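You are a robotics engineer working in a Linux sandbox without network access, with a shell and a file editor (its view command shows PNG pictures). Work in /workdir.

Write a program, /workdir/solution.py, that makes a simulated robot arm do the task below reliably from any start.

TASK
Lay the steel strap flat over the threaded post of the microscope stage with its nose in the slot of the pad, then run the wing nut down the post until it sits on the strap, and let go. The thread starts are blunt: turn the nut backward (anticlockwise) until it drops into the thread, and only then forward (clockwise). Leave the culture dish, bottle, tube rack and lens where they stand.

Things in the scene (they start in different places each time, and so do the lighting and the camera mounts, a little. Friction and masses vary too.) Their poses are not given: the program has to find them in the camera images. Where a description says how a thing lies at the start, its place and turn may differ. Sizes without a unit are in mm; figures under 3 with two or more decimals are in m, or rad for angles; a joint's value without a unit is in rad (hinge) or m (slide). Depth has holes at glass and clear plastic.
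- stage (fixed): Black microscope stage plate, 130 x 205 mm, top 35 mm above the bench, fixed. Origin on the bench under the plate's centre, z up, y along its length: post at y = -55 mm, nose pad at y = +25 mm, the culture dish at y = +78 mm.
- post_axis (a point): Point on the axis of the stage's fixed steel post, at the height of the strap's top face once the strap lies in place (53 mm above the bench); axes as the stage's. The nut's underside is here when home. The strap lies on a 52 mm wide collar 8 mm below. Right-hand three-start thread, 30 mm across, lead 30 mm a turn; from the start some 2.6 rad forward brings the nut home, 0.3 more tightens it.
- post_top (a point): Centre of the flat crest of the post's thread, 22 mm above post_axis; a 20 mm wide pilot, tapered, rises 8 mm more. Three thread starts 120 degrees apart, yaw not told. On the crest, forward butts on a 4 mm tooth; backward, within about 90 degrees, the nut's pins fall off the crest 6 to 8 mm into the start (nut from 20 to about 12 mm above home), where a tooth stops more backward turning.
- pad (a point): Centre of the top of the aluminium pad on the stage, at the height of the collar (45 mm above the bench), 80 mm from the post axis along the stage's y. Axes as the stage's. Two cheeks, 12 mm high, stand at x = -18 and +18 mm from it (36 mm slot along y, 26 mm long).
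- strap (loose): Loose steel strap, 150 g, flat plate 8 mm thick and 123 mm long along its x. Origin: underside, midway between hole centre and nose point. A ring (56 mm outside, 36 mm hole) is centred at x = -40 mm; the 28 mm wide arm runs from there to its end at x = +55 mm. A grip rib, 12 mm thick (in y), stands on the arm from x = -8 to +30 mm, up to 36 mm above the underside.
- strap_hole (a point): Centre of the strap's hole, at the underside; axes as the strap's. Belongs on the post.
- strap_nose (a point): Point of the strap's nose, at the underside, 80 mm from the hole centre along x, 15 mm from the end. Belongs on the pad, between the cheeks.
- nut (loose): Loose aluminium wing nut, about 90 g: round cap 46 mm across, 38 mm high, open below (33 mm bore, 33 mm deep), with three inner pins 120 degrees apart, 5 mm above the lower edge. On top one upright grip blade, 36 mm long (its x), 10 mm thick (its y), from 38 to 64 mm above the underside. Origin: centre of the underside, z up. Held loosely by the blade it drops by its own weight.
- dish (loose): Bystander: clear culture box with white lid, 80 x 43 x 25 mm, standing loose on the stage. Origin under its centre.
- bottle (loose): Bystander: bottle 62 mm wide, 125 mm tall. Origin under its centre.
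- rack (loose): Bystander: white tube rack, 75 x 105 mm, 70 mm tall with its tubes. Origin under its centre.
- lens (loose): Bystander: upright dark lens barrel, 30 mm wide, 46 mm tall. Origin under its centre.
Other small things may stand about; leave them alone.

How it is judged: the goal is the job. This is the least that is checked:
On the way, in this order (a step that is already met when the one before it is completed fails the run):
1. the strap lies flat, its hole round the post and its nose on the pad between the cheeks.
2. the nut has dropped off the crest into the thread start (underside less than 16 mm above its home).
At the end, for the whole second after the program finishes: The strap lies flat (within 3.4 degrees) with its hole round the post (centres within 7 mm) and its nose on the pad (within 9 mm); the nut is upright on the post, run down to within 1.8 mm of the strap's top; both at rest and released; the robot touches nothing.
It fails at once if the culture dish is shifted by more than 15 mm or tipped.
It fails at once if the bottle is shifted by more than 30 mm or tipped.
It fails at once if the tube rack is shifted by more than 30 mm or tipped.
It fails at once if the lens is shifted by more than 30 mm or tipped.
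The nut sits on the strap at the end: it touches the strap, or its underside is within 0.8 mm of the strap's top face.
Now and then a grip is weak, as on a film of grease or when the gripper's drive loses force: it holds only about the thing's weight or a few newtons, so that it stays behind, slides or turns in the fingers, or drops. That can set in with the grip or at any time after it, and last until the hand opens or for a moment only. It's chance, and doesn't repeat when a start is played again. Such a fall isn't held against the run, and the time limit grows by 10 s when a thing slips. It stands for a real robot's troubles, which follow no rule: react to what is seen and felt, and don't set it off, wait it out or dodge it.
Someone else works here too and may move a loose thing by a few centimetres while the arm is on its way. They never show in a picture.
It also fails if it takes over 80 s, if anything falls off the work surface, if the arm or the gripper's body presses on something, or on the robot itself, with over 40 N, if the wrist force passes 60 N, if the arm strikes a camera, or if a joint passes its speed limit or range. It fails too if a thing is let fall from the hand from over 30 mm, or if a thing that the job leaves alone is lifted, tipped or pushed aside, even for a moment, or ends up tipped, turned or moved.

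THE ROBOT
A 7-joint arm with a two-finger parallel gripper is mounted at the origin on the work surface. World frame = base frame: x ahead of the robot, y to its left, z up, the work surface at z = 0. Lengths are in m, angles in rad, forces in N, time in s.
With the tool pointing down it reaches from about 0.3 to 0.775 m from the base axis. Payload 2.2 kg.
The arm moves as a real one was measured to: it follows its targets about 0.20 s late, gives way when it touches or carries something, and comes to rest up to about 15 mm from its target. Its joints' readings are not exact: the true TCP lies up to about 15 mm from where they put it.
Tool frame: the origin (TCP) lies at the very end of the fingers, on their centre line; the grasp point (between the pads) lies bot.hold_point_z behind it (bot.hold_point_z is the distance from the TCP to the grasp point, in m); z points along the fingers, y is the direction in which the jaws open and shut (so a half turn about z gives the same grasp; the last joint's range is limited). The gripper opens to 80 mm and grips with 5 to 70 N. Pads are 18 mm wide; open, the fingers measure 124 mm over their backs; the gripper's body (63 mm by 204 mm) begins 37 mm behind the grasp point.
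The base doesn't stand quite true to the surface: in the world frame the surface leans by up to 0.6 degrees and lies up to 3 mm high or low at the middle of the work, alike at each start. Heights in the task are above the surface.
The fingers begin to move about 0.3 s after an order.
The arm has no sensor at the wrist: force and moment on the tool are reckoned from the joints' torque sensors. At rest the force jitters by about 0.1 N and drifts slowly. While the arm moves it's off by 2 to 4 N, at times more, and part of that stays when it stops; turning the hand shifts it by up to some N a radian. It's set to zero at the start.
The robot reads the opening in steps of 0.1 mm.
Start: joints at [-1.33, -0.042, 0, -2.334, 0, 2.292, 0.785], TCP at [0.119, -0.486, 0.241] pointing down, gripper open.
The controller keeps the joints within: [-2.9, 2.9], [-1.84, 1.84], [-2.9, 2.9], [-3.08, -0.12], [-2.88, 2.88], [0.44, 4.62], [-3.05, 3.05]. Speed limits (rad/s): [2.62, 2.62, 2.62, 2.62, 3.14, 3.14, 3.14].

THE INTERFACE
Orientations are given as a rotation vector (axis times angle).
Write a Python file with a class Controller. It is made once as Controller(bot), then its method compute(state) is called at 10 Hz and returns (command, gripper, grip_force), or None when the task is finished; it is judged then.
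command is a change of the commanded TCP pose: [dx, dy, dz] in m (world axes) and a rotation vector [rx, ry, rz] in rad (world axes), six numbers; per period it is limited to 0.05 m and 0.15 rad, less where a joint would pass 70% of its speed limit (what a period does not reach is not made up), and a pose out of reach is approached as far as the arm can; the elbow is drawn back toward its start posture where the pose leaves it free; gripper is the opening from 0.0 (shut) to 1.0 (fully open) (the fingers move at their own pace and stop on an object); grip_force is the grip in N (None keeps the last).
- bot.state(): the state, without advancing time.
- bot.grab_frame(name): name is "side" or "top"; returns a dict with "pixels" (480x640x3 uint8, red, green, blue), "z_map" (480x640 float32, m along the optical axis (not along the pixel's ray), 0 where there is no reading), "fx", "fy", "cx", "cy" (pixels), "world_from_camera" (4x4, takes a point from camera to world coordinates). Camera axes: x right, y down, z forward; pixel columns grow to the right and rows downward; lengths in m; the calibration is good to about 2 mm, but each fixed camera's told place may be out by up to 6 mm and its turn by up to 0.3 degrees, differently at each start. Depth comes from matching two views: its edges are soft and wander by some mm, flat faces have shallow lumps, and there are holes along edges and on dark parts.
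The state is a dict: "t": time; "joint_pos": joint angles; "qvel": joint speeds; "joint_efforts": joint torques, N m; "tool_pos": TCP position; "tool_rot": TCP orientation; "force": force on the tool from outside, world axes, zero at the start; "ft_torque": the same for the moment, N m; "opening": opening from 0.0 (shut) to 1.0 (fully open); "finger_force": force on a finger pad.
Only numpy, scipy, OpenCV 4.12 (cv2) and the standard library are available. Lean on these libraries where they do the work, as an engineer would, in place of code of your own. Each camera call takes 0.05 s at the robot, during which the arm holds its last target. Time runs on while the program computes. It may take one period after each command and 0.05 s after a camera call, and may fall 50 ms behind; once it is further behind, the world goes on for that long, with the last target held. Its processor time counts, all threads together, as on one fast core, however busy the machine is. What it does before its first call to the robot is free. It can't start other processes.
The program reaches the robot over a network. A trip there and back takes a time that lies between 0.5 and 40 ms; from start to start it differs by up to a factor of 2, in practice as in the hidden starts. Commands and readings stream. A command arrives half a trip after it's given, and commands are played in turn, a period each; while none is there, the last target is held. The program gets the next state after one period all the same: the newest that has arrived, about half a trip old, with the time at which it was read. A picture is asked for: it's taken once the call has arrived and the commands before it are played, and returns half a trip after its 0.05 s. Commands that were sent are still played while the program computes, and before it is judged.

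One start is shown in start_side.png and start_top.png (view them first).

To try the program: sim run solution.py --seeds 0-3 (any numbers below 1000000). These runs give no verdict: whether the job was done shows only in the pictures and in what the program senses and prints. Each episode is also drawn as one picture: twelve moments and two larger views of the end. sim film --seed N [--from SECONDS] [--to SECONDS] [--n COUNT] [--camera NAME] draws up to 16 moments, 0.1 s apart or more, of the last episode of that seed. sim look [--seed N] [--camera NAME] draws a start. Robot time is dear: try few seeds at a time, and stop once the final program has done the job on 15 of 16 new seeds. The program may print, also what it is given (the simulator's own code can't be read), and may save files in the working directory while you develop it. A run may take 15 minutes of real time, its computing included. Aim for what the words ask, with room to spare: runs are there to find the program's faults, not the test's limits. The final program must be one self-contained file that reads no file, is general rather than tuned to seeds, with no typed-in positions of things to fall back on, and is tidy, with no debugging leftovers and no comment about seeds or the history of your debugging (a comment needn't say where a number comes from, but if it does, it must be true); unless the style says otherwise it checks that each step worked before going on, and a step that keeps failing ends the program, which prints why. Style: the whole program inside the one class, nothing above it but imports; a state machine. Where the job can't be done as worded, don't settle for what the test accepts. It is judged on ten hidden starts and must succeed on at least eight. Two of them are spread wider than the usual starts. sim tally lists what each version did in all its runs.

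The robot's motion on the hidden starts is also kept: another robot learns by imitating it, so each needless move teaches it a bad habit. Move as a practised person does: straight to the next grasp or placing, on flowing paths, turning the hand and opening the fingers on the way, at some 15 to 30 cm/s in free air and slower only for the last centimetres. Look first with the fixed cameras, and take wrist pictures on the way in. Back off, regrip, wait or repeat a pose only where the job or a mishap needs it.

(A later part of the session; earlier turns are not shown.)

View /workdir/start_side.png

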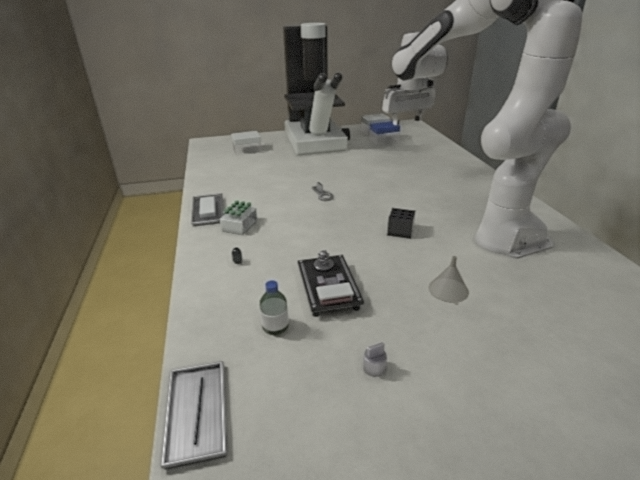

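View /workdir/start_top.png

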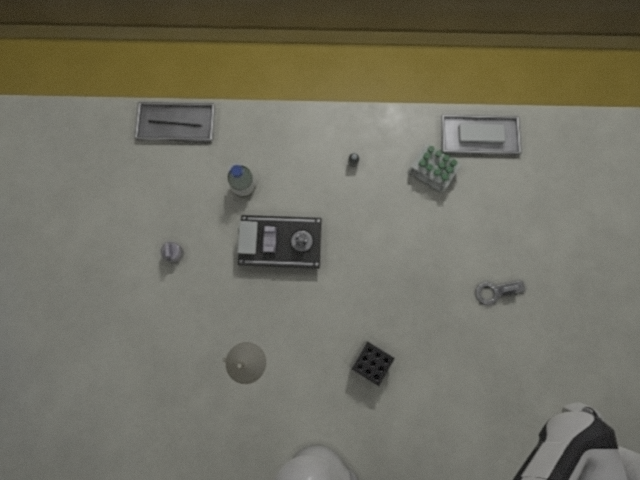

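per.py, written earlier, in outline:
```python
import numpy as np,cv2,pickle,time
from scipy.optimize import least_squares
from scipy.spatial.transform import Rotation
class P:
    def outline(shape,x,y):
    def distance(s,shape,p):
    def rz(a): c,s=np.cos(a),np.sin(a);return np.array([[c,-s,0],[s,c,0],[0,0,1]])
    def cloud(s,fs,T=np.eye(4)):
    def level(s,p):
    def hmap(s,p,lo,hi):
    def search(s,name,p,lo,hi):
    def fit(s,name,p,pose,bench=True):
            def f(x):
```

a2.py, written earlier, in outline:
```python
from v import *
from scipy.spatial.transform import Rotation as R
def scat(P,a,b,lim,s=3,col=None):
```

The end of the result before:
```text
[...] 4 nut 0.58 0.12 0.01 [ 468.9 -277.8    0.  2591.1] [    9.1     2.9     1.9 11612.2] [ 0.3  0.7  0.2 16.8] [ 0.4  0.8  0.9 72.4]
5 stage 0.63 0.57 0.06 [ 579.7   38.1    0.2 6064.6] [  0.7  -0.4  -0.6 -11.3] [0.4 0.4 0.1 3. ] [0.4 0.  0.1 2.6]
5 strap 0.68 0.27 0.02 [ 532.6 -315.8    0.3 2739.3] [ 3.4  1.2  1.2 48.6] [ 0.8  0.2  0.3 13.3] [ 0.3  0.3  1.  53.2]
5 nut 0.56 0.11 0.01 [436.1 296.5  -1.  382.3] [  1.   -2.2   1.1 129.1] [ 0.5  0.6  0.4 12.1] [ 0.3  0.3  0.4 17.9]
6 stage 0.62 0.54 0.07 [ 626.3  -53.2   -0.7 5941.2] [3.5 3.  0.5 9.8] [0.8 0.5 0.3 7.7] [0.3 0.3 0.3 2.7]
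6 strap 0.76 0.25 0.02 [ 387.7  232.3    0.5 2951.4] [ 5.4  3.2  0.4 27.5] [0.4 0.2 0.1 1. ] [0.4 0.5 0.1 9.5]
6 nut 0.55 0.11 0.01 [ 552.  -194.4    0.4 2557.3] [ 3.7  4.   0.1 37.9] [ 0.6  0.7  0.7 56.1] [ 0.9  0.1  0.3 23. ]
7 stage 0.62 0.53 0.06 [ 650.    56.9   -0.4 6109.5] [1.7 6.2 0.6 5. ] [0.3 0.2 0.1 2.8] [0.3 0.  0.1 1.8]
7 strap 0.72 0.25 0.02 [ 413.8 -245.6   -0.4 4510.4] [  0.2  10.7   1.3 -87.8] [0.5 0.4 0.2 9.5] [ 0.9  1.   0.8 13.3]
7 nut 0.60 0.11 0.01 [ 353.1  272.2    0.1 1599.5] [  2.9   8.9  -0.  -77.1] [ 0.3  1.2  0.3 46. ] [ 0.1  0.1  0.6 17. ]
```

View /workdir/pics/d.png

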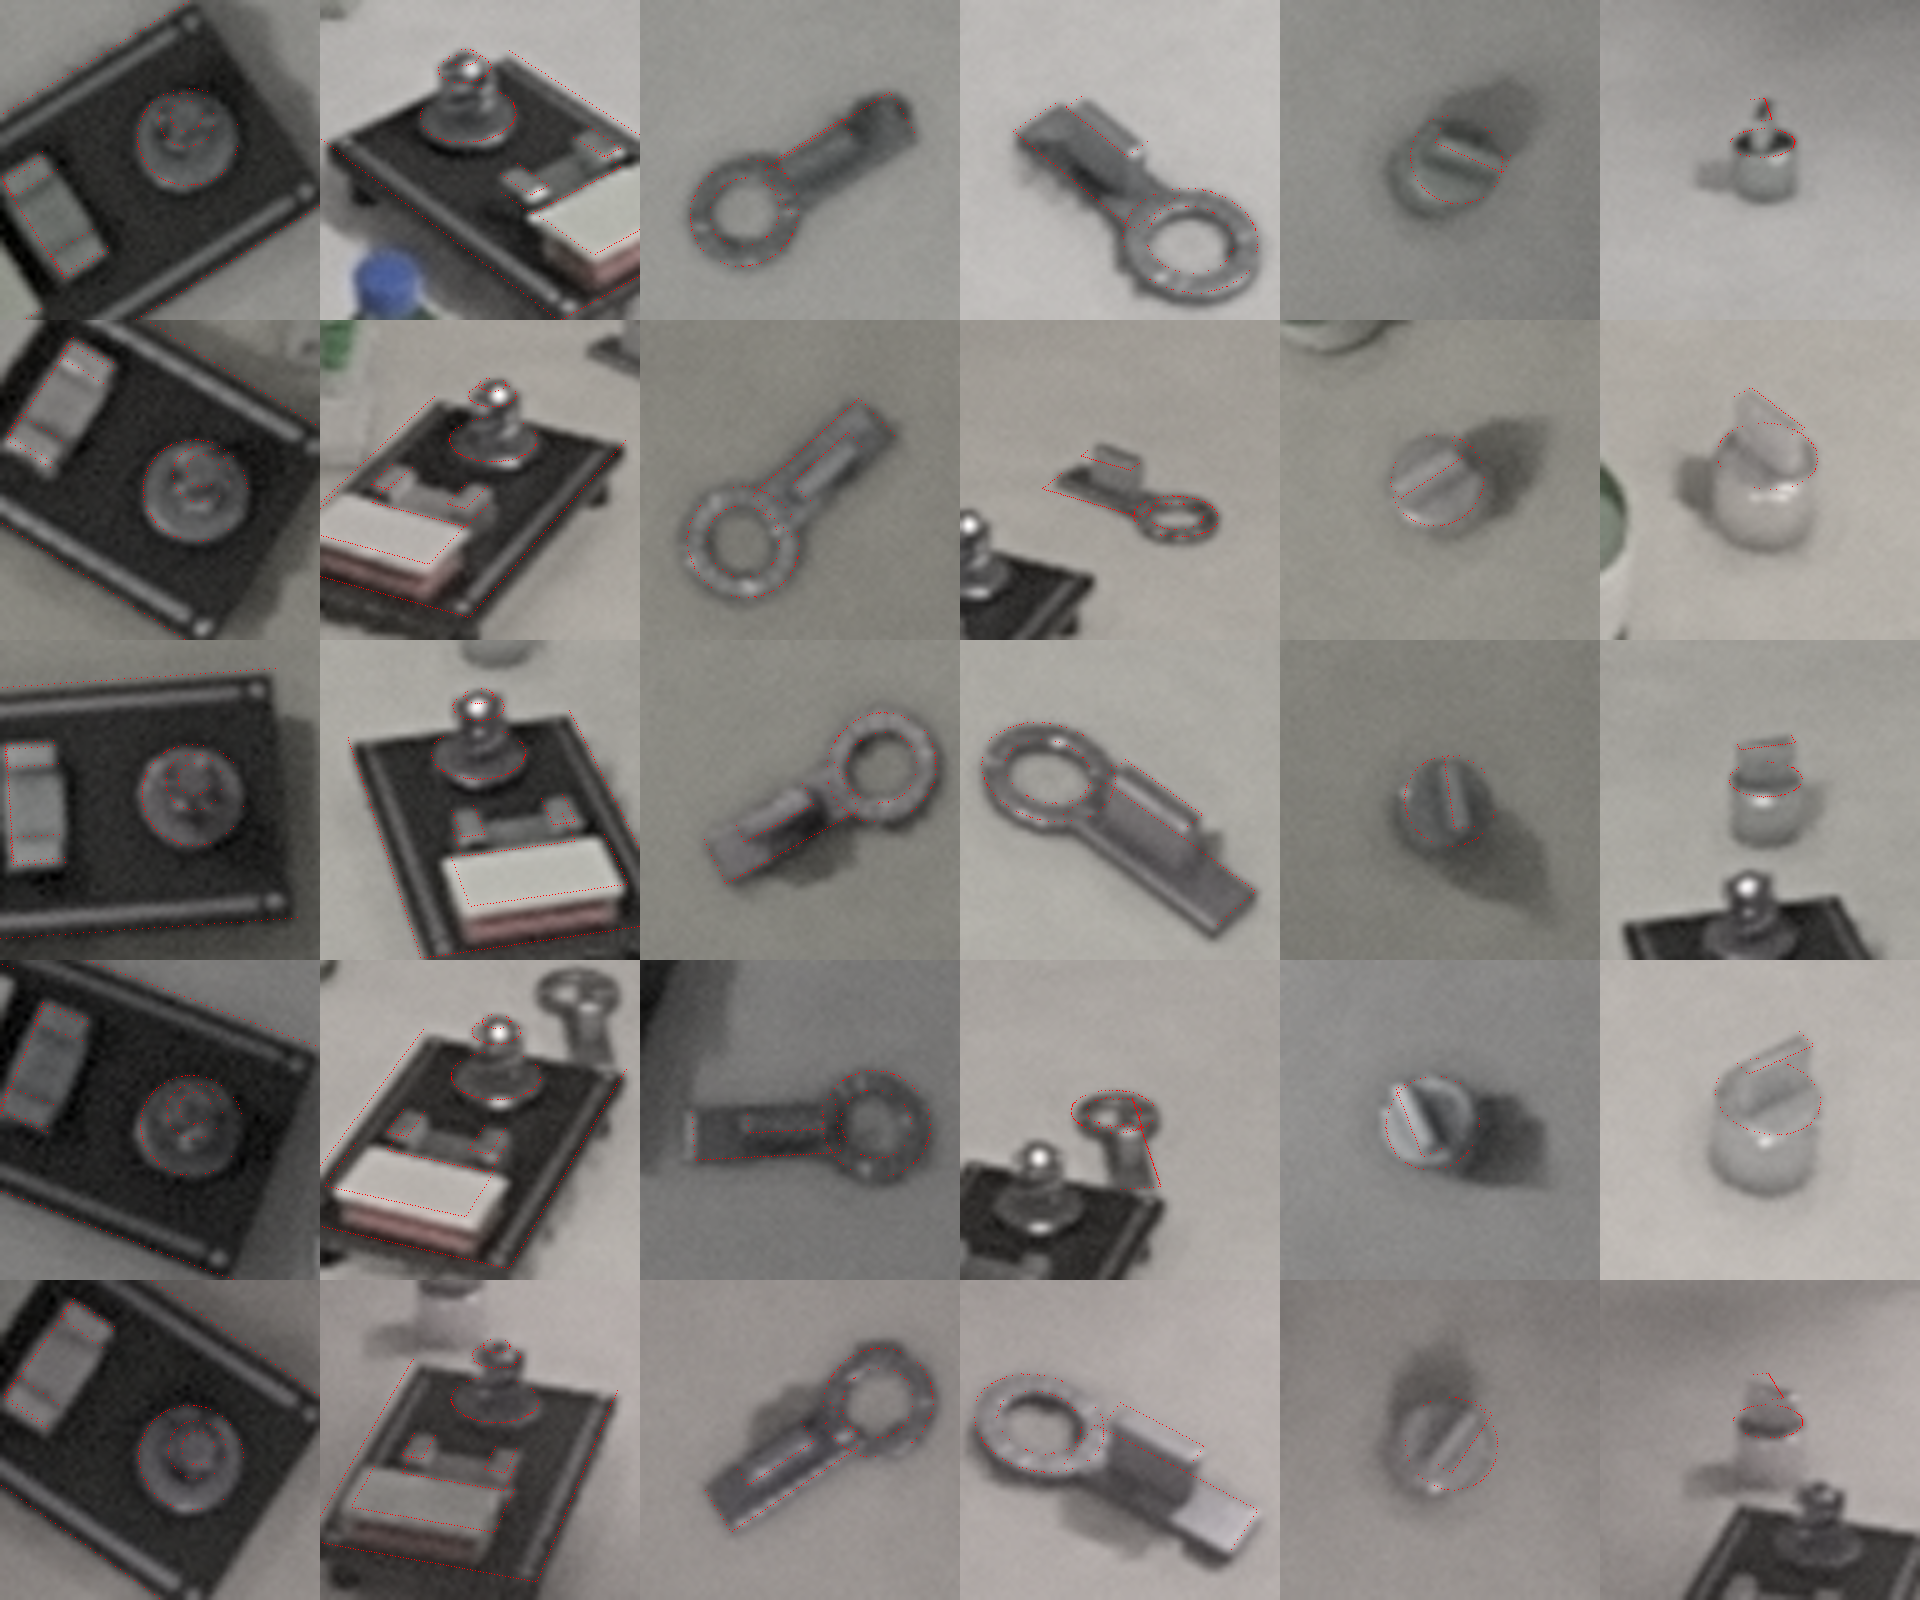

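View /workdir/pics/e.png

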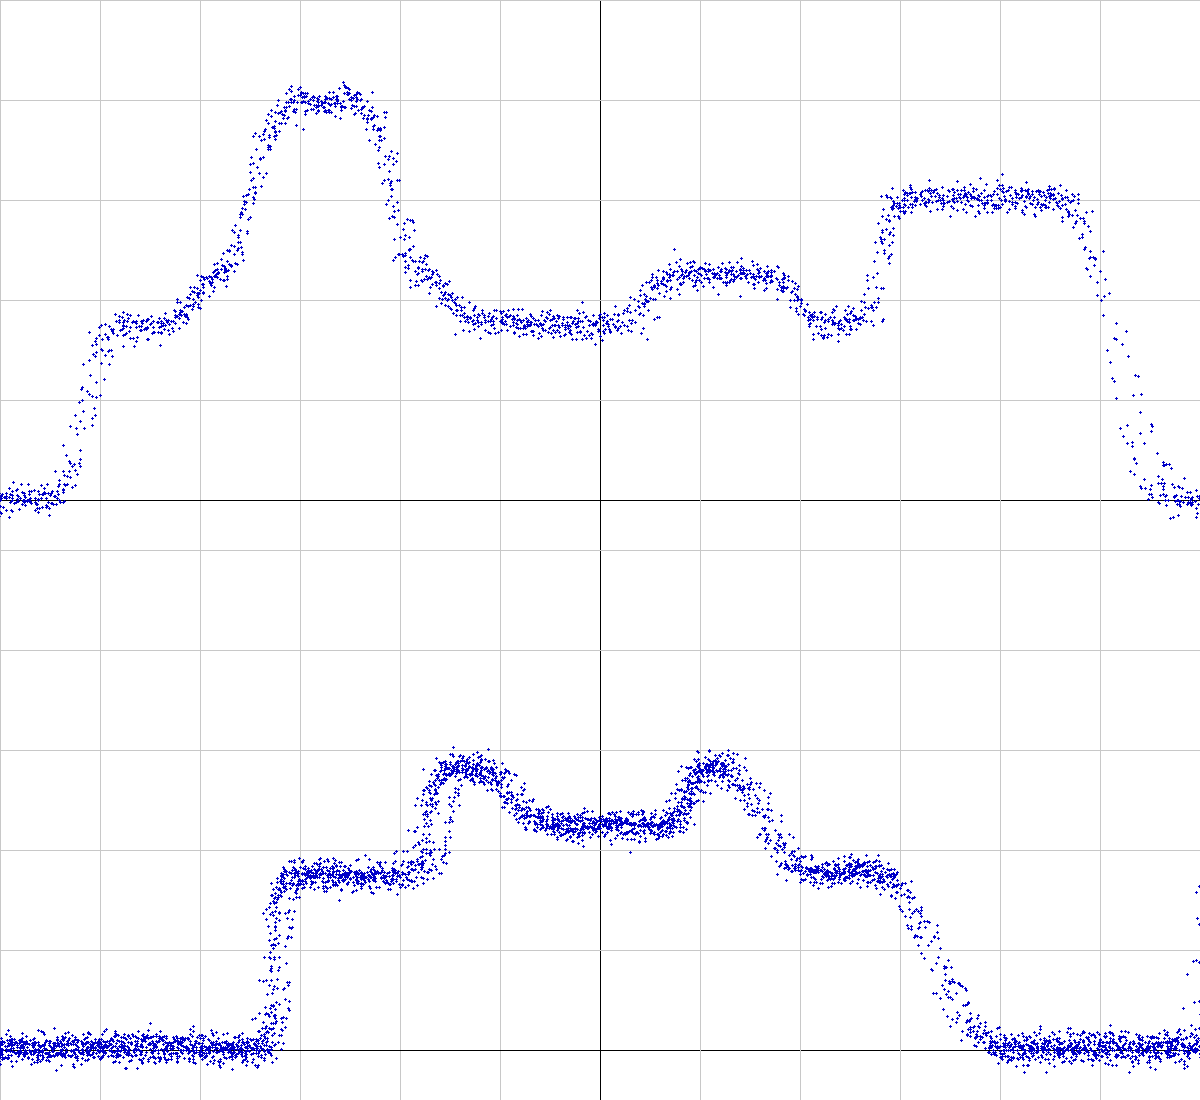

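```bash
cd /workdir; cat > per2.py <<'E'
from per import *
class P2(P):
    SIG=1.3
    def cast(s,shape,o,d):
        best=np.full(d.shape[1:],9,np.float32);inv=1/d;a=d[0]**2+d[1]**2
        def circle(x,y,r):
            b=(x*d[0]+y*d[1])/a;h=np.sqrt(b*b-(x*x+y*y-r*r)/a);return b-h,b+h
        for cx,cy,hx,hy,ri,ro,z0,z1 in shape.tolist():
            x,y=cx-o[0],cy-o[1];m=((z0+z1)/2-o[2])*inv[2];h=abs(inv[2])*((z1-z0)/2);near,far=m-h,m+h
            if ro:
                n,f=circle(x,y,ro);near,far=np.maximum(near,n),np.minimum(far,f)
                if ri>0: n,f=circle(x,y,ri);near=np.where((near>n)&(near<f),f,near)
            else:
                for c,hh,i in((x,hx,inv[0]),(y,hy,inv[1])): m=c*i;h=abs(i)*hh;near,far=np.maximum(near,m-h),np.minimum(far,m+h)
            best=np.where((near<far)&(near<best),near,best)
        return best
    def view(s,fs,T):
        z=np.array([f['z_map'] for f in fs]);return dict(fs[0],z=np.where((z>0).all(0),z.mean(0),0),T=T@fs[0]['world_from_camera'])
    def match(s,name,V,pose,show=False,free=(0,1,2,3)):
        shape=s.SHAPES[name];T=V['T']
        c=np.array([[x+i*(hx+r),y+j*(hy+r),z] for x,y,hx,hy,_,r,z0,z1 in shape for i in(-1,1) for j in(-1,1) for z in(z0,z1)])
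        c=(c@s.rz(pose[3]).T+pose[:3]-T[:3,3])@T[:3,:3];uv=c[:,:2]/c[:,2:]*V['fx']+[V['cx'],V['cy']]
        u0,v0=uv.min(0).astype(int)-6;u1,v1=uv.max(0).astype(int)+8;z=V['z'][v0:v1,u0:u1]
        v,u=np.mgrid[v0-.25:v1-.5:.5,u0-.25:u1-.5:.5];D=np.einsum('ij,jkl->ikl',T[:3,:3],[(u-V['cx'])/V['fx'],(v-V['cy'])/V['fy'],np.ones_like(u)]).astype(np.float32)
        def rend(x):
            Rm=s.rz(x[3]).T.astype(np.float32);o=(Rm@(T[:3,3]-x[:3])).tolist();d=np.tensordot(Rm,D,1)
            with np.errstate(all='ignore'): r=np.minimum(s.cast(shape,o,d),-o[2]/d[2])
            return cv2.GaussianBlur(cv2.resize(r,z.shape[::-1],interpolation=cv2.INTER_AREA),(0,0),s.SIG)
        st=np.diag([.0012,.0012,.0012,.0012/np.abs(shape[:,:4]).max()])
        x=pose.copy();J=None
        for it in range(8):
            r=rend(x)
            if it%3==0:J=np.array([(rend(x+e)-rend(x-e)).ravel()/2 for e in st]).T
            gx,gy=np.gradient(r);var=(.002**2+.15**2*(gx**2+gy**2)).ravel();e=(z-r).ravel();w=(z.ravel()>0)/var/(1+e*e/var/6)**2
            x=x+st@np.linalg.solve(J.T@(J*w[:,None])+np.eye(4),J.T@(w*e))
        s.res=np.where(z>0,z-r,0);s.q=np.mean(np.log1p(e*e/.003**2)[z.ravel()>0])
        return x
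if __name__=='__main__':
  s=P2();ims=[];rs=[]
  for k in range(8):
    fr,_=pickle.load(open(f'data/s{k}.pkl','rb'));T={c:s.level(s.cloud(fr[c])) for c in fr};C={c:s.cloud(fr[c],T[c]) for c in fr};row=[];rr=[];V={c:s.view(fr[c],T[c]) for c in fr};off=0
    for n in s.SHAPES:
        sc,po=s.search(n,C['top'],(.25,-.55),(.8,.55));t=time.time();a=s.match(n,V['top'],po);t=time.time()-t;b=s.match(n,V['side'],a+off);b=s.match(n,V['side'],b);off=(b-a)*[1,1,0,0]
        print(k,n,'%.2f'%t,a*1e3,(b-a)*1e3)
        g=np.mgrid[-120:120:.5,-120:120:.5].reshape(2,-1).T/1e3
        for c,x in(('top',a),('side',b)):
            if k<2:
                o=[]
                for s.SIG in(.8,1.,1.2,1.4,1.6,1.9): s.match(n,V[c],x);o.append(s.q*100)
                print('   ',np.array(o));s.SIG=1.3
            s.match(n,V[c],x);rr.append(cv2.resize(np.clip(128+s.res*1e4,0,255).astype(np.uint8),(320,320),interpolation=0))
            f=fr[c][0];Ti=np.linalg.inv(T[c]@f['world_from_camera'])
            def pr(q): q=(q@s.rz(x[3]).T+x[:3])@Ti[:3,:3].T+Ti[:3,3];return q[:,:2]/q[:,2:]*f['fx']+[f['cx'],f['cy']]
            u,v=pr(np.array([[0,-.04 if n=='stage' else 0,.02]]))[0].astype(int)-32;im=cv2.resize(f['pixels'][v:v+64,u:u+64,::-1],None,fx=5,fy=5,interpolation=cv2.INTER_CUBIC)
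            d=s.outline(s.SHAPES[n],*g.T)
            for j,sh in enumerate(s.SHAPES[n]):
                e=g[abs(d[:,j])<.0003][::3]
                for w in (pr(np.c_[e,np.full(len(e),sh[7])])-[u,v]+.5)*5-.5: cv2.circle(im,tuple(np.round(w).astype(int)),0,(0,0,255))
            row.append(im)
    ims.append(np.hstack(row));rs.append(np.hstack(rr))
  cv2.imwrite('pics/d.png',np.vstack(ims[:5]));cv2.imwrite('pics/e.png',np.vstack(rs[:5]))
E
export OMP_NUM_THREADS=1 OPENBLAS_NUM_THREADS=1; python3 per2.py
```

View /workdir/pics/d.png

View /workdir/pics/e.png

```text
0 stage 0.04 [637.4  64.4  -0.2 536.6] [  5.1 -10.2   0.3  -4.4]
    [34.2 32.9 33.1 34.6 37.3 42.5]
    [66.7 67.5 70.2 74.9 80.5 90.4]
0 strap 0.01 [ 569.1  343.8   -0.  5233.8] [ 5.8 -8.1  0.1  8.5]
    [26.8 26.3 26.4 27.  27.9 29.9]
    [18.3 18.6 19.7 21.7 24.1 28.1]
0 nut 0.00 [ 529.8 -382.4   -0.3 1048. ] [ 4.7 -8.3  0.7 58.8]
    [29.5 26.9 26.5 28.4 32.  38.4]
    [ 68.4  71.5  78.   86.7  97.  111.5]
1 stage 0.04 [ 665.5  -92.4    0.  5687.4] [-4.1 -3.  -0.  20. ]
    [57.7 56.8 57.3 58.9 61.4 66.1]
    [127.9 128.4 131.4 136.6 142.6 152. ]
1 strap 0.01 [ 509.7 -285.9   -0.2 5419. ] [-5.8 -3.5  0.1 21. ]
    [21.3 20.7 20.9 21.7 23.  25.3]
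    [ 80.2  81.3  85.2  90.3  96.  104.4]
1 nut 0.00 [ 564.   222.8   -0.2 2113.5] [ -6.2  -0.5   0.1 -53.7]
    [27.7 25.7 26.  28.4 32.3 39.7]
    [35.2 35.6 37.6 41.3 47.  57.2]
2 stage 0.03 [580.3  40.2  -0.1  84.6] [-1.1  4.6  0.2  7.6]
2 strap 0.01 [ 426.3  381.9    0.1 2129.7] [-0.5  6.1 -0.1 -5.8]
2 nut 0.00 [ 548.7 -201.6    0.4  162.8] [ -1.2   3.4  -1.1 -98.8]
3 stage 0.04 [ 630.9  -24.4   -0.  5801.7] [ 3.3  4.7  0.1 -3.2]
3 strap 0.01 [ 534.1 -190.2   -0.  1532.2] [ 4.4  7.8 -0.1 33.1]
3 nut 0.00 [465.9 316.8   0.4 379.6] [  4.    6.1  -0.7 -53.4]
4 stage 0.05 [ 503.5  -66.6   -0.1 5778.3] [ 7.   1.7  0.5 15.7]
4 strap 0.01 [ 419.2  365.5   -0.1 2273.9] [ 4.   1.7  0.3 -6.3]
4 nut 0.01 [ 468.3 -276.2   -0.3 2611.4] [   9.8    2.4   -0.5 -267.2]
5 stage 0.04 [ 579.7   37.7    0.1 6025.4] [ 1.7  1.  -0.6  9.4]
5 strap 0.01 [ 532.1 -315.5   -0.1 2739.7] [7.2 1.1 0.1 6.1]
5 nut 0.01 [436.4 295.3  -0.7 398.5] [  1.2  -0.2   0.5 131.4]
6 stage 0.04 [ 624.8  -52.6   -0.4 5952.8] [4.4 5.  0.3 7.5]
6 strap 0.01 [ 388.3  232.     0.3 2951.7] [5.5 4.  0.1 9.3]
6 nut 0.01 [ 551.2 -193.6   -0.2 2553. ] [  5.2   4.2   0.7 -64.7]
7 stage 0.04 [ 648.2   56.    -0.4 6113.1] [ 2.7  8.6  0.2 14.8]
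7 strap 0.01 [ 413.9 -244.8   -0.5 4522.3] [  1.2  10.3   1.  -93. ]
7 nut 0.00 [ 353.1  270.5   -0.4 1596.1] [  3.4  10.9   0.8 -57.5]
```

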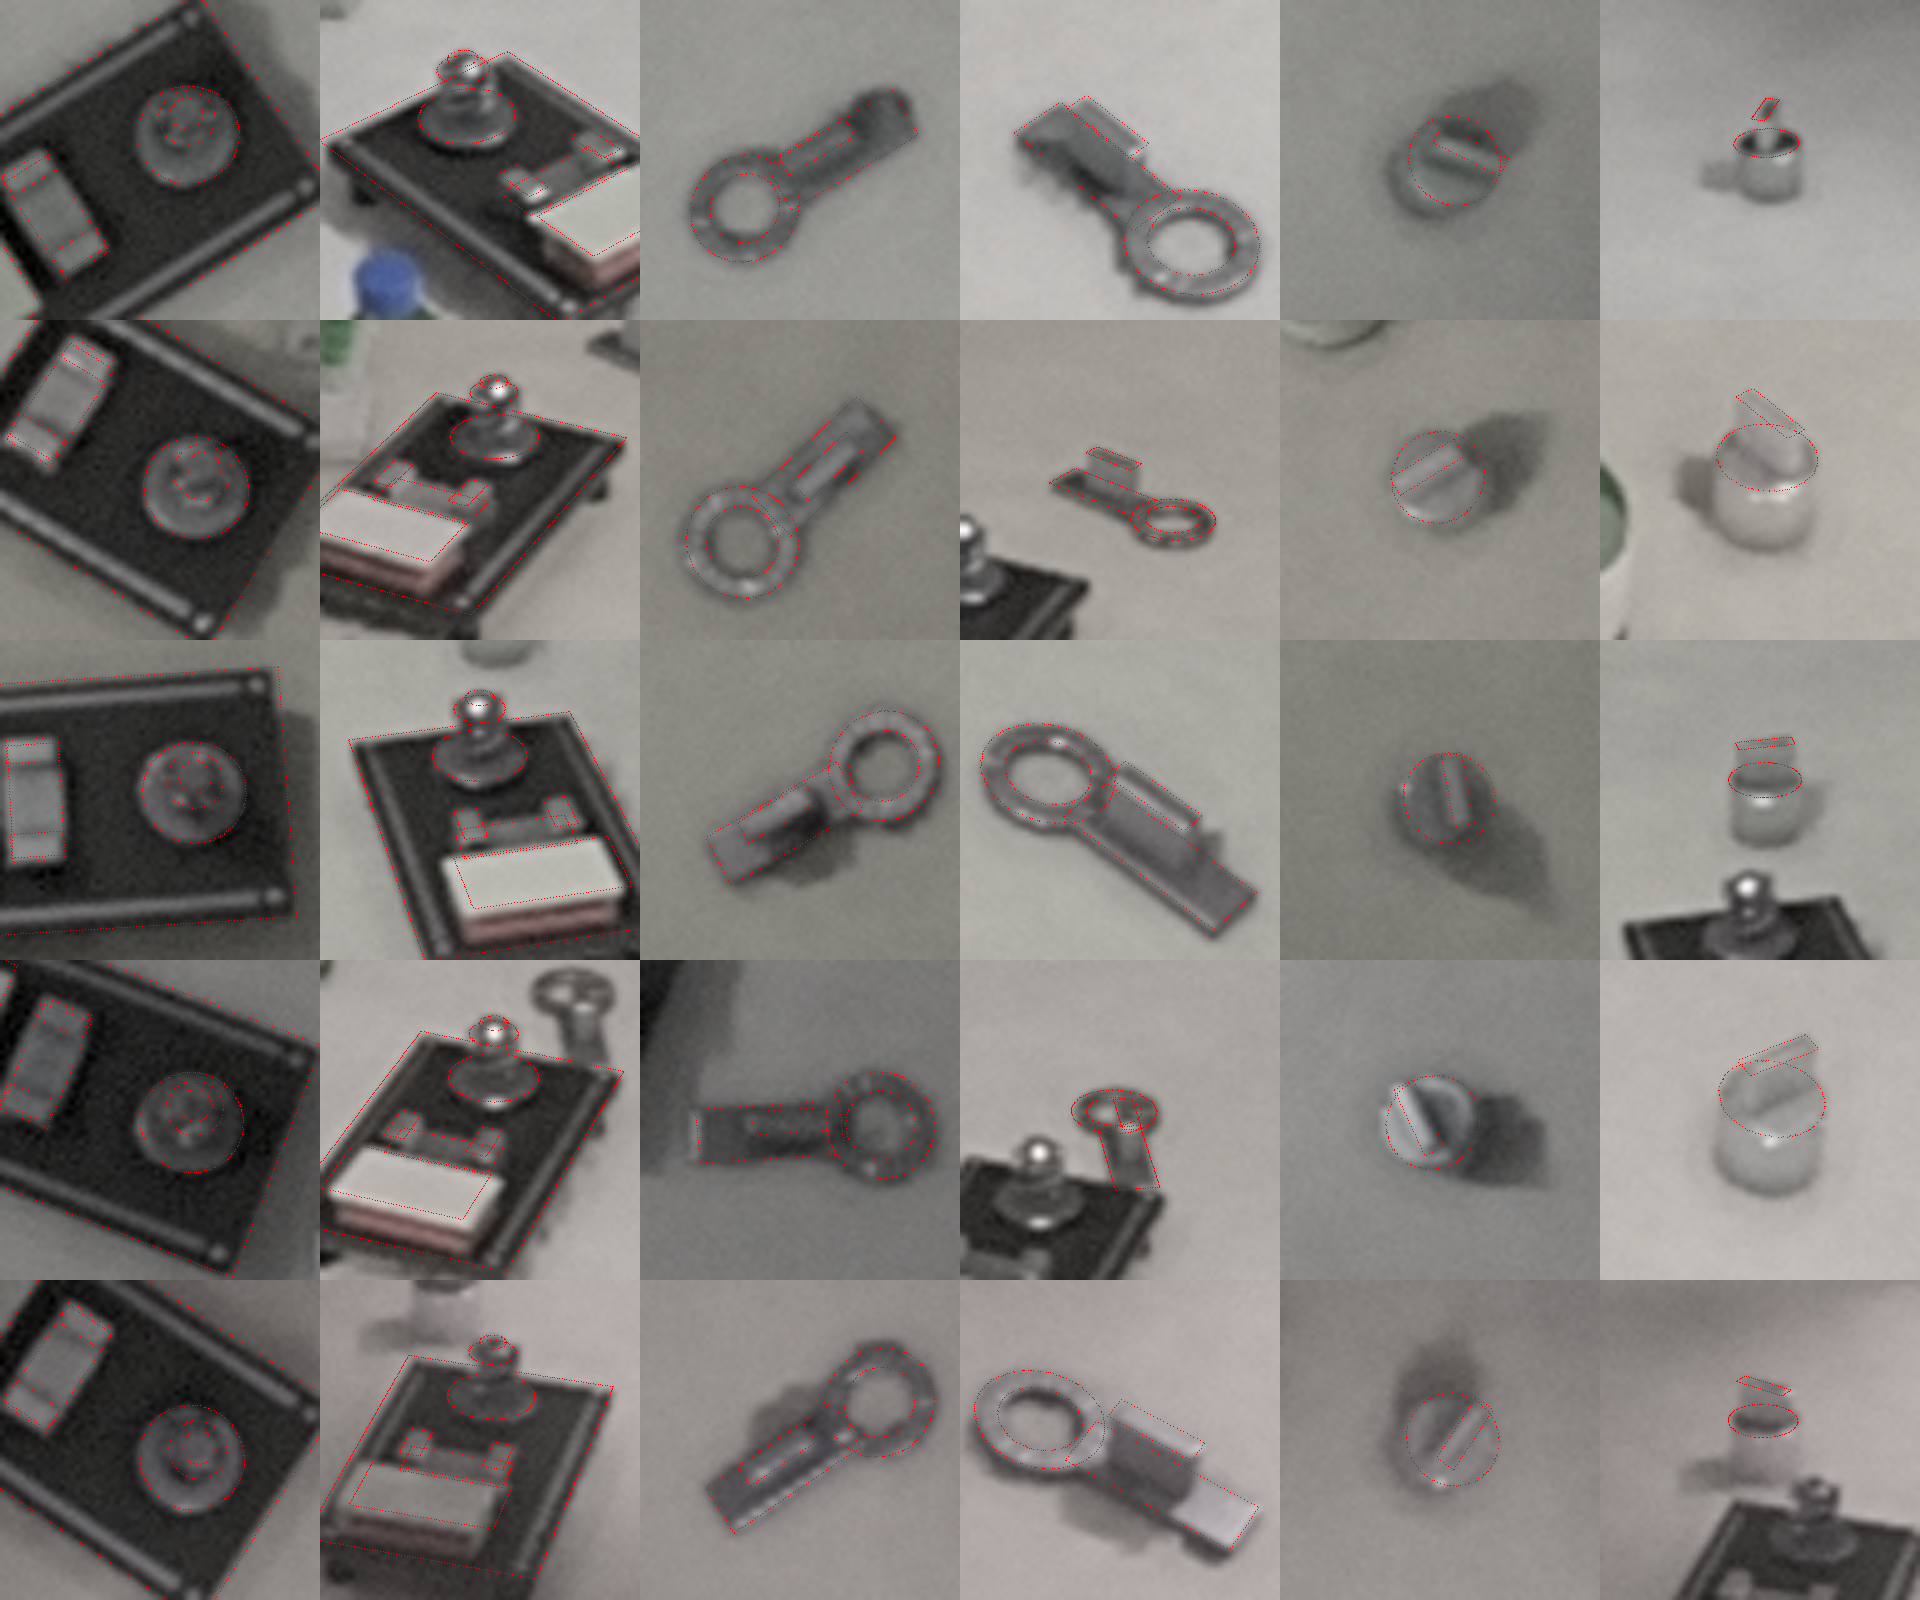

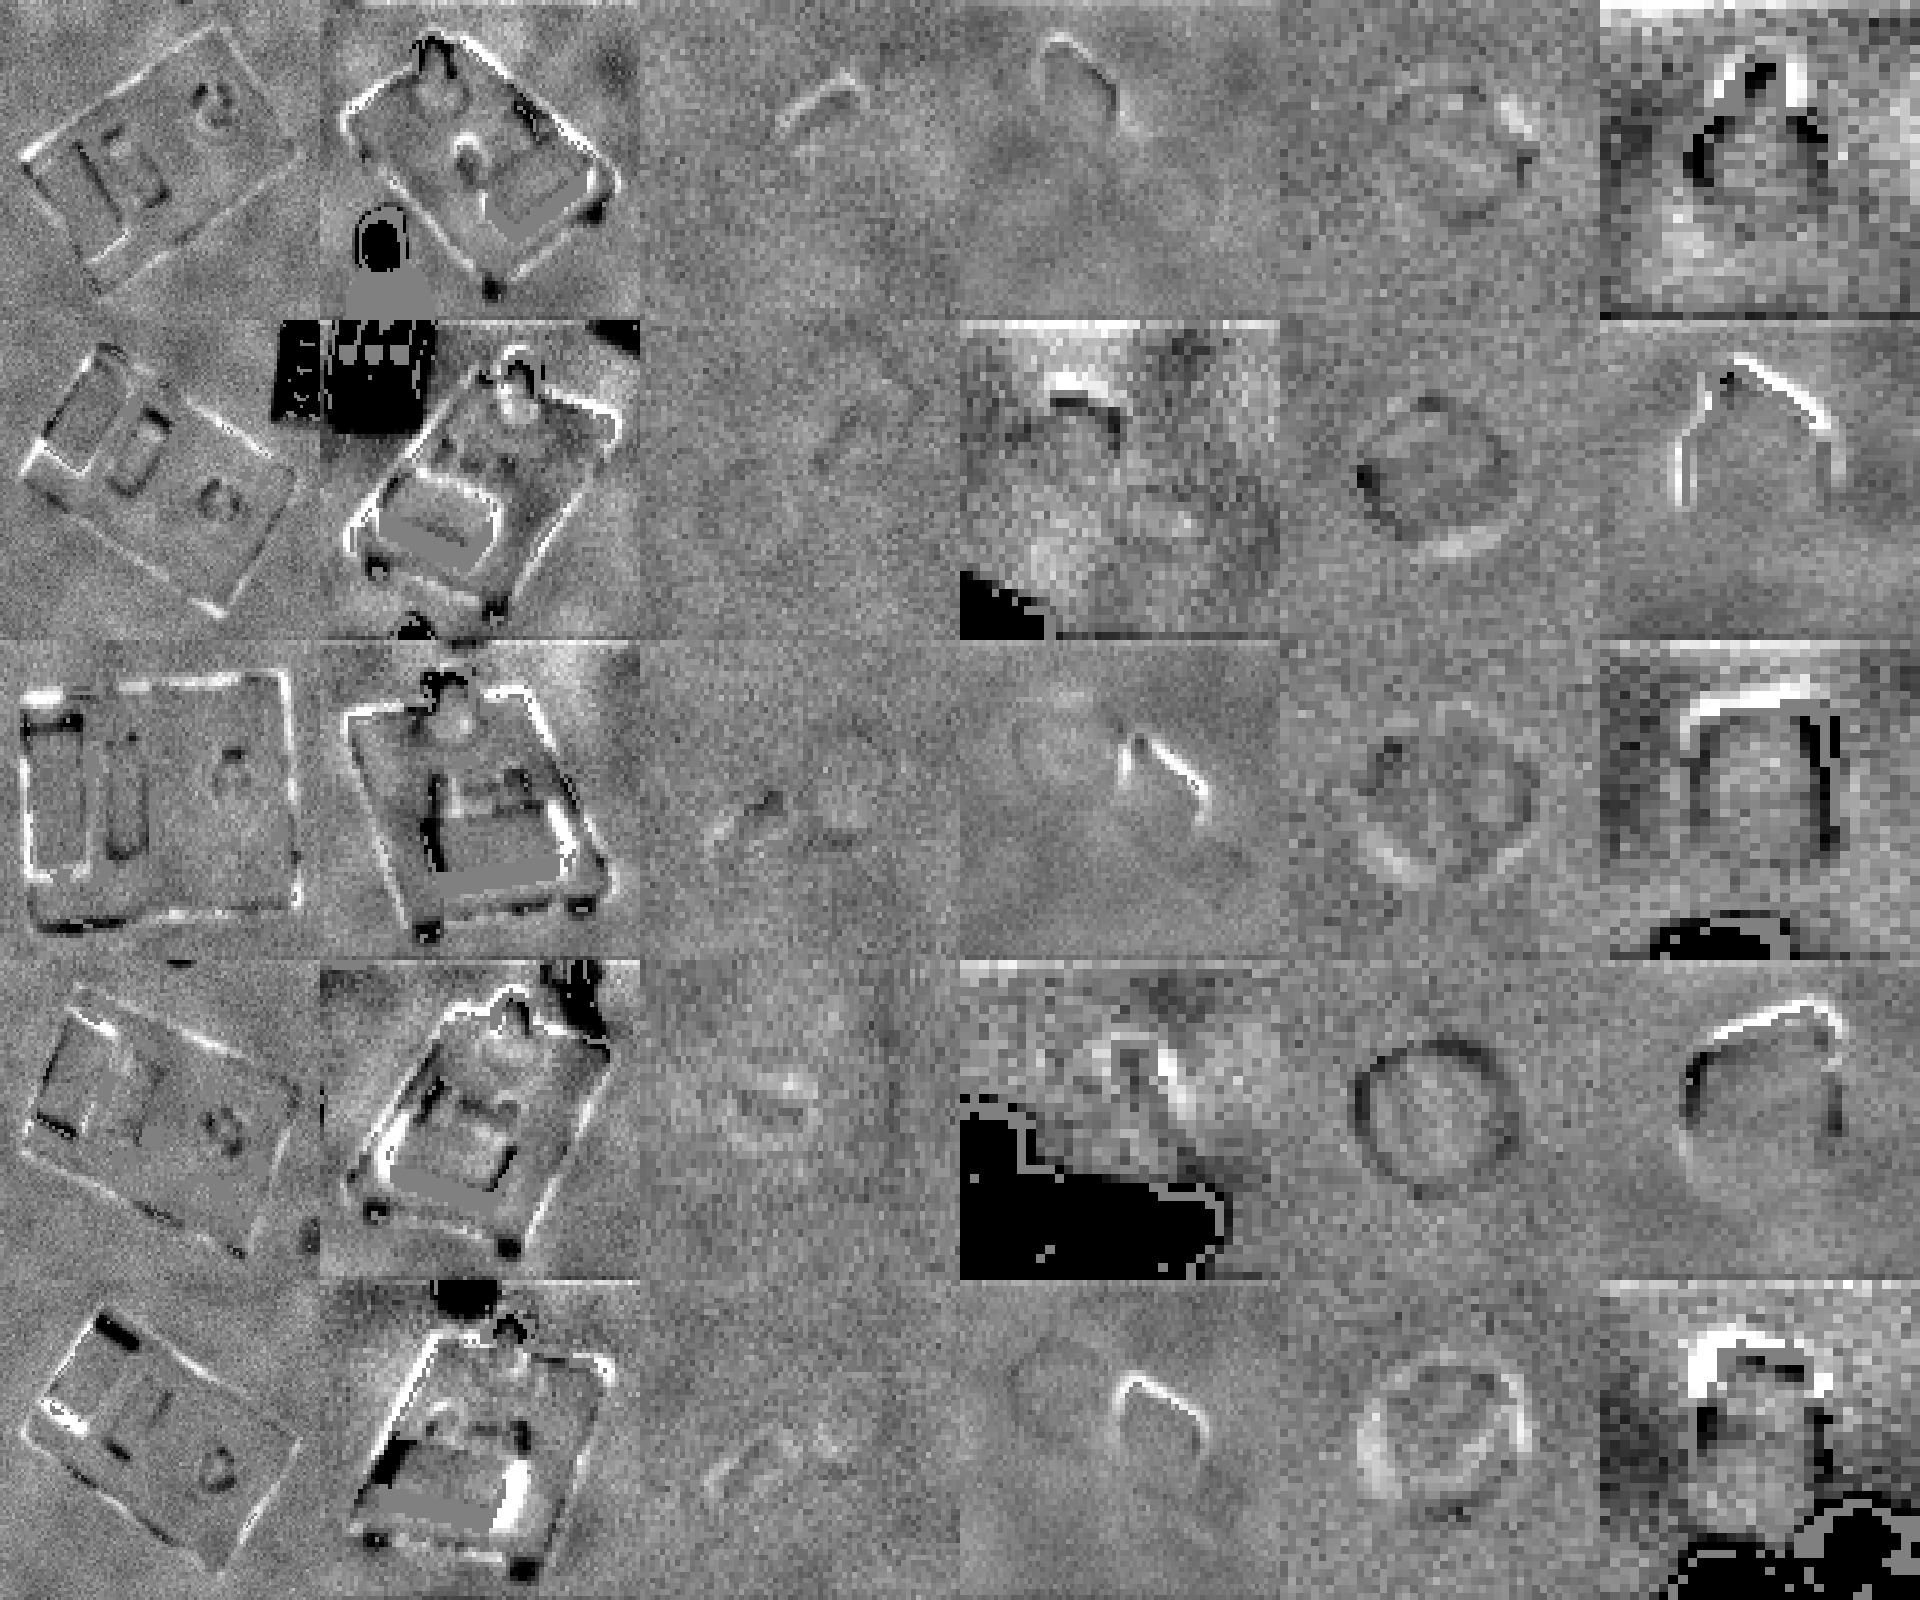

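```bash
cd /workdir; cat > hand.py <<'E'
from per2 import *
from a2 import scat
s=P2()
def pts(fs,T):
    V=s.view(fs,T);z=V['z'];ok=(z>0).astype(np.uint8);ok=cv2.morphologyEx(ok,cv2.MORPH_CLOSE,np.ones((2,2)));k=np.ones((3,3))
    zz=np.where(z>0,z,9).astype(np.float32);span=cv2.dilate(z.astype(np.float32),k)-cv2.erode(zz,k)
    v,u=np.nonzero((z>0)&(span<.018)&(cv2.erode(ok,k)>0));z=z[v,u];T=V['T'];return np.c_[(u-V['cx'])/V['fx']*z,(v-V['cy'])/V['fy']*z,z]@T[:3,:3].T+T[:3,3]
S=[]
for name,k,snaps in(('a',2,pickle.load(open('data/r1_12184.pkl','rb'))[1][1:]),('b',3,pickle.load(open('data/r1_12175.pkl','rb'))[1][1:]),('c',5,[pickle.load(open(f'data/h_12033_{i}.pkl','rb')) for i in range(12)])):
    fr,_=pickle.load(open(f'data/s{k}.pkl','rb'));T={c:s.level(s.cloud(fr[c])) for c in fr}
    a=s.match('stage',s.view(fr['top'],T['top']),s.search('stage',s.cloud(fr['top'],T['top']),(.25,-.55),(.8,.55))[1]);b=s.match('stage',s.view(fr['side'],T['side']),a);T['side'][:2,3]+=(a-b)[:2]
    for st,F in snaps:
        Rm=Rotation.from_rotvec(st['tool_rot']).as_matrix()*[1,-1,-1];Q={}
        for c in F:
            q=(pts(F[c],T[c])-st['tool_pos'])@Rm;Q[c]=q[(abs(q[:,0])<.065)&(abs(q[:,1])<.125)&(q[:,2]>.03)&(q[:,2]<.33)]
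        S.append((name,st,Rm,Q))
def loc(q,x): return (q-x[:3])@Rotation.from_rotvec(x[3:]).as_matrix()
def sd(l,h):
    rc=.008;dx=abs(l[:,0])-h[0]+rc;dy=abs(l[:,1]-h[5])-h[1]+rc;box=np.hypot(np.maximum(dx,0),np.maximum(dy,0))+np.minimum(np.maximum(dx,dy),0)-rc
    r=np.hypot(l[:,0],l[:,1]);return np.where(l[:,2]<.1,box,np.where(l[:,2]<.17,r-h[2],r-h[3]))
def sel(l): z=l[:,2];return ((z>.054)&(z<.08))|((z>.125)&(z<.16)&(l[:,1]>-.015))|((z>.18)&(z<.265))
def fit(Q,h,cap=False):
    x=np.zeros(6)
    for m in(.02,.006):
        l=loc(Q['top'],x);zt=np.median(l[(np.hypot(l[:,0],l[:,1])<.022)&(l[:,2]>.27),2]);x[2]+=zt-h[4]
        l=loc(Q['side'],x);q=Q['side'][sel(l)&(abs(sd(l,h))<m)]
        f=lambda y:np.r_[sd(loc(q,np.r_[y[:2],x[2],y[2:]]),h),y[2:]*.3]
        y=least_squares(f,x[[0,1,3,4,5]],loss='soft_l1',f_scale=.002,x_scale=[1,1,10,10,10]).x;x[[0,1,3,4,5]]=y
    return x,loc(q,x)
h=np.array([.018,.102,.044,.042,.293,0])
for it in range(4):
    F=[fit(q[3],h) for q in S];L=np.vstack([f[1] for f in F]);h=least_squares(lambda h:sd(L,h),h,loss='soft_l1',f_scale=.002).x;print(h*1e3)
A=[];B=[]
for (n,st,Rm,Q),(x,l) in zip(S,F):
    l=loc(Q['top'],x);c=l[(l[:,2]>.275)&(l[:,2]<.286)&(np.hypot(l[:,0],l[:,1])<.05)]
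    print(n,st['tool_pos']*1e3,'yaw %.1f'%np.arctan2(Rm[1,0],Rm[0,0]),Rm@x[:3]*1e3,Rm@x[3:]*1e3,'at70',Rm@(x[:3]+np.cross(x[3:],[0,0,.07]))*1e3,np.abs(st['qvel']).max().round(2));A.append(loc(Q['side'],x));B.append(l)
A=np.vstack(A)[::2];B=np.vstack(B)[::3];z=A[:,2];r=np.c_[np.hypot(A[:,0],A[:,1]),z]
cv2.imwrite('pics/d.png',np.hstack([scat(r[(A[:,1]>-.015)&(z>.1)],0,1,(0,70,20,320),4),scat(np.c_[np.hypot(B[:,0],B[:,1]),B[:,2]],0,1,(0,70,20,320),4),scat(A[(abs(A[:,1])>.05)&(abs(A[:,1])<.09)],0,2,(-40,40,20,320),4),np.vstack([scat(A[(z>a)&(z<b)],1,0,(-120,120,-50,50),4) for a,b in((.054,.08),(.125,.16),(.18,.265))])]))
E
export OMP_NUM_THREADS=1 OPENBLAS_NUM_THREADS=1; python3 hand.py
```

View /workdir/pics/d.png

```text
[ 18.  111.3  44.3  42.  293.  -10.5]
[  18.   940.8   44.4   42.1  293.  -840.3]
[   18.   2468.8    44.4    42.2   293.  -2368.4]
[   18.   6516.     44.4    42.2   293.  -6415.8]
a [ 445.1 -326.   159.4] yaw -0.8 [-3.8 -1.9 -5.6] [17.9  5.4 -1.8] at70 [-3.4 -3.2 -5.6] 0.06
a [544.2 -99.4 159.5] yaw -0.0 [ 0.6 -5.5 -4. ] [ -2.9 -16.7  -3.6] at70 [-0.5 -5.3 -4. ] 0.06
a [ 543.9 -102.2  158.3] yaw -0.8 [-3.3 -3.4 -4.5] [ 6.3 -1.1  8.7] at70 [-3.4 -3.9 -4.5] 0.0
a [ 544.  -102.   158.5] yaw -1.5 [ 0.2 -4.2 -3.7] [  0.  -17.4   5.9] at70 [-1.  -4.2 -3.7] 0.0
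a [544.8 -98.  158.9] yaw -0.0 [ 0.2 -4.6 -3.9] [ -0.9 -17.7  -0.8] at70 [-1.1 -4.5 -3.9] 0.03
a [545.  -98.3 159. ] yaw 0.8 [-2.2 -5.9 -3.9] [-4.8 -4.1 -4. ] at70 [-2.5 -5.6 -3.9] 0.03
b [ 445.  -326.   159.3] yaw -0.8 [ 4.4  2.4 -4.5] [ 8.3  4.5 10.7] at70 [ 4.7  1.8 -4.5] 0.06
b [544.1 -99.4 159.5] yaw -0.0 [ 1.8  0.6 -4. ] [-3.4  9.9 -2.4] at70 [ 2.5  0.9 -4. ] 0.06
b [ 543.9 -102.2  158.3] yaw -0.8 [ 0.7  0.7 -4.2] [-0.5 11.3 25.9] at70 [ 1.5  0.8 -4.2] 0.0
b [ 544.  -101.9  158.5] yaw -1.5 [-0.6  2.5 -4.7] [ 5.4 20.2  4.2] at70 [ 0.8  2.2 -4.7] 0.0
b [544.8 -97.9 158.9] yaw -0.0 [ 2.5  0.4 -3.5] [-4.7  1.5 -5.5] at70 [ 2.6  0.7 -3.5] 0.03
b [545.  -98.3 159. ] yaw 0.8 [ 2.5  1.3 -4.2] [ 0.4  3.8 16.5] at70 [ 2.7  1.2 -4.2] 0.03
c [ 463.9 -276.   158.9] yaw 0.6 [-3.   2.8 -5.2] [13.8  0.8 -3.4] at70 [-3.   1.9 -5.2] 0.01
c [588.4 -45.9 159.7] yaw 1.4 [ 0.3 -0.7 -4.3] [ -2.5 -16.6   5.5] at70 [-0.8 -0.5 -4.3] 0.0
c [453.6 274.3 158.3] yaw 0.2 [-6.3 -4.3 -3.5] [-11.6  15.   10.3] at70 [-5.3 -3.5 -3.6] 0.0
c [553.6  25.4 157.9] yaw 1.1 [-1.7 -2.1 -2.6] [ -5.7 -11.2  -7. ] at70 [-2.5 -1.7 -2.6] 0.01
c [ 476.7 -276.1  158.4] yaw 1.3 [-5.3  1.9 -4. ] [ 7.7  6.8 10.6] at70 [-4.8  1.4 -4. ] 0.01
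c [586.5 -52.9 158.5] yaw 1.4 [ 0.8 -1.4 -3.8] [ -1.8 -19.7   4.3] at70 [-0.6 -1.3 -3.8] 0.01
c [456.2 271.  159.8] yaw -0.5 [-5.2 -5.  -3.6] [-14.2   8.7   0.7] at70 [-4.6 -4.  -3.6] 0.01
c [548.   18.9 158.7] yaw 1.1 [-2.5 -1.1 -4.2] [-6.2 -7.4 -4.8] at70 [-3.1 -0.7 -4.2] 0.01
c [ 475.1 -262.7  156.4] yaw -1.9 [-2.3  0.5 -4.3] [ 1.9 -4.9  0.1] at70 [-2.6  0.4 -4.3] 0.03
c [583.2 -57.  156.3] yaw 1.2 [-2.5 -0.1 -2.6] [ -3.3  -4.4 -27.1] at70 [-2.8  0.1 -2.6] 0.14
c [457.8 273.4 156.9] yaw -0.2 [-4.6 -5.7 -3.3] [-16.4   6.4  13.5] at70 [-4.2 -4.5 -3.3] 0.01
c [550.6  24.2 157.3] yaw 1.1 [-3.  -1.6 -4.6] [ -6.9  -5.  -10.8] at70 [-3.3 -1.1 -4.6] 0.01
```

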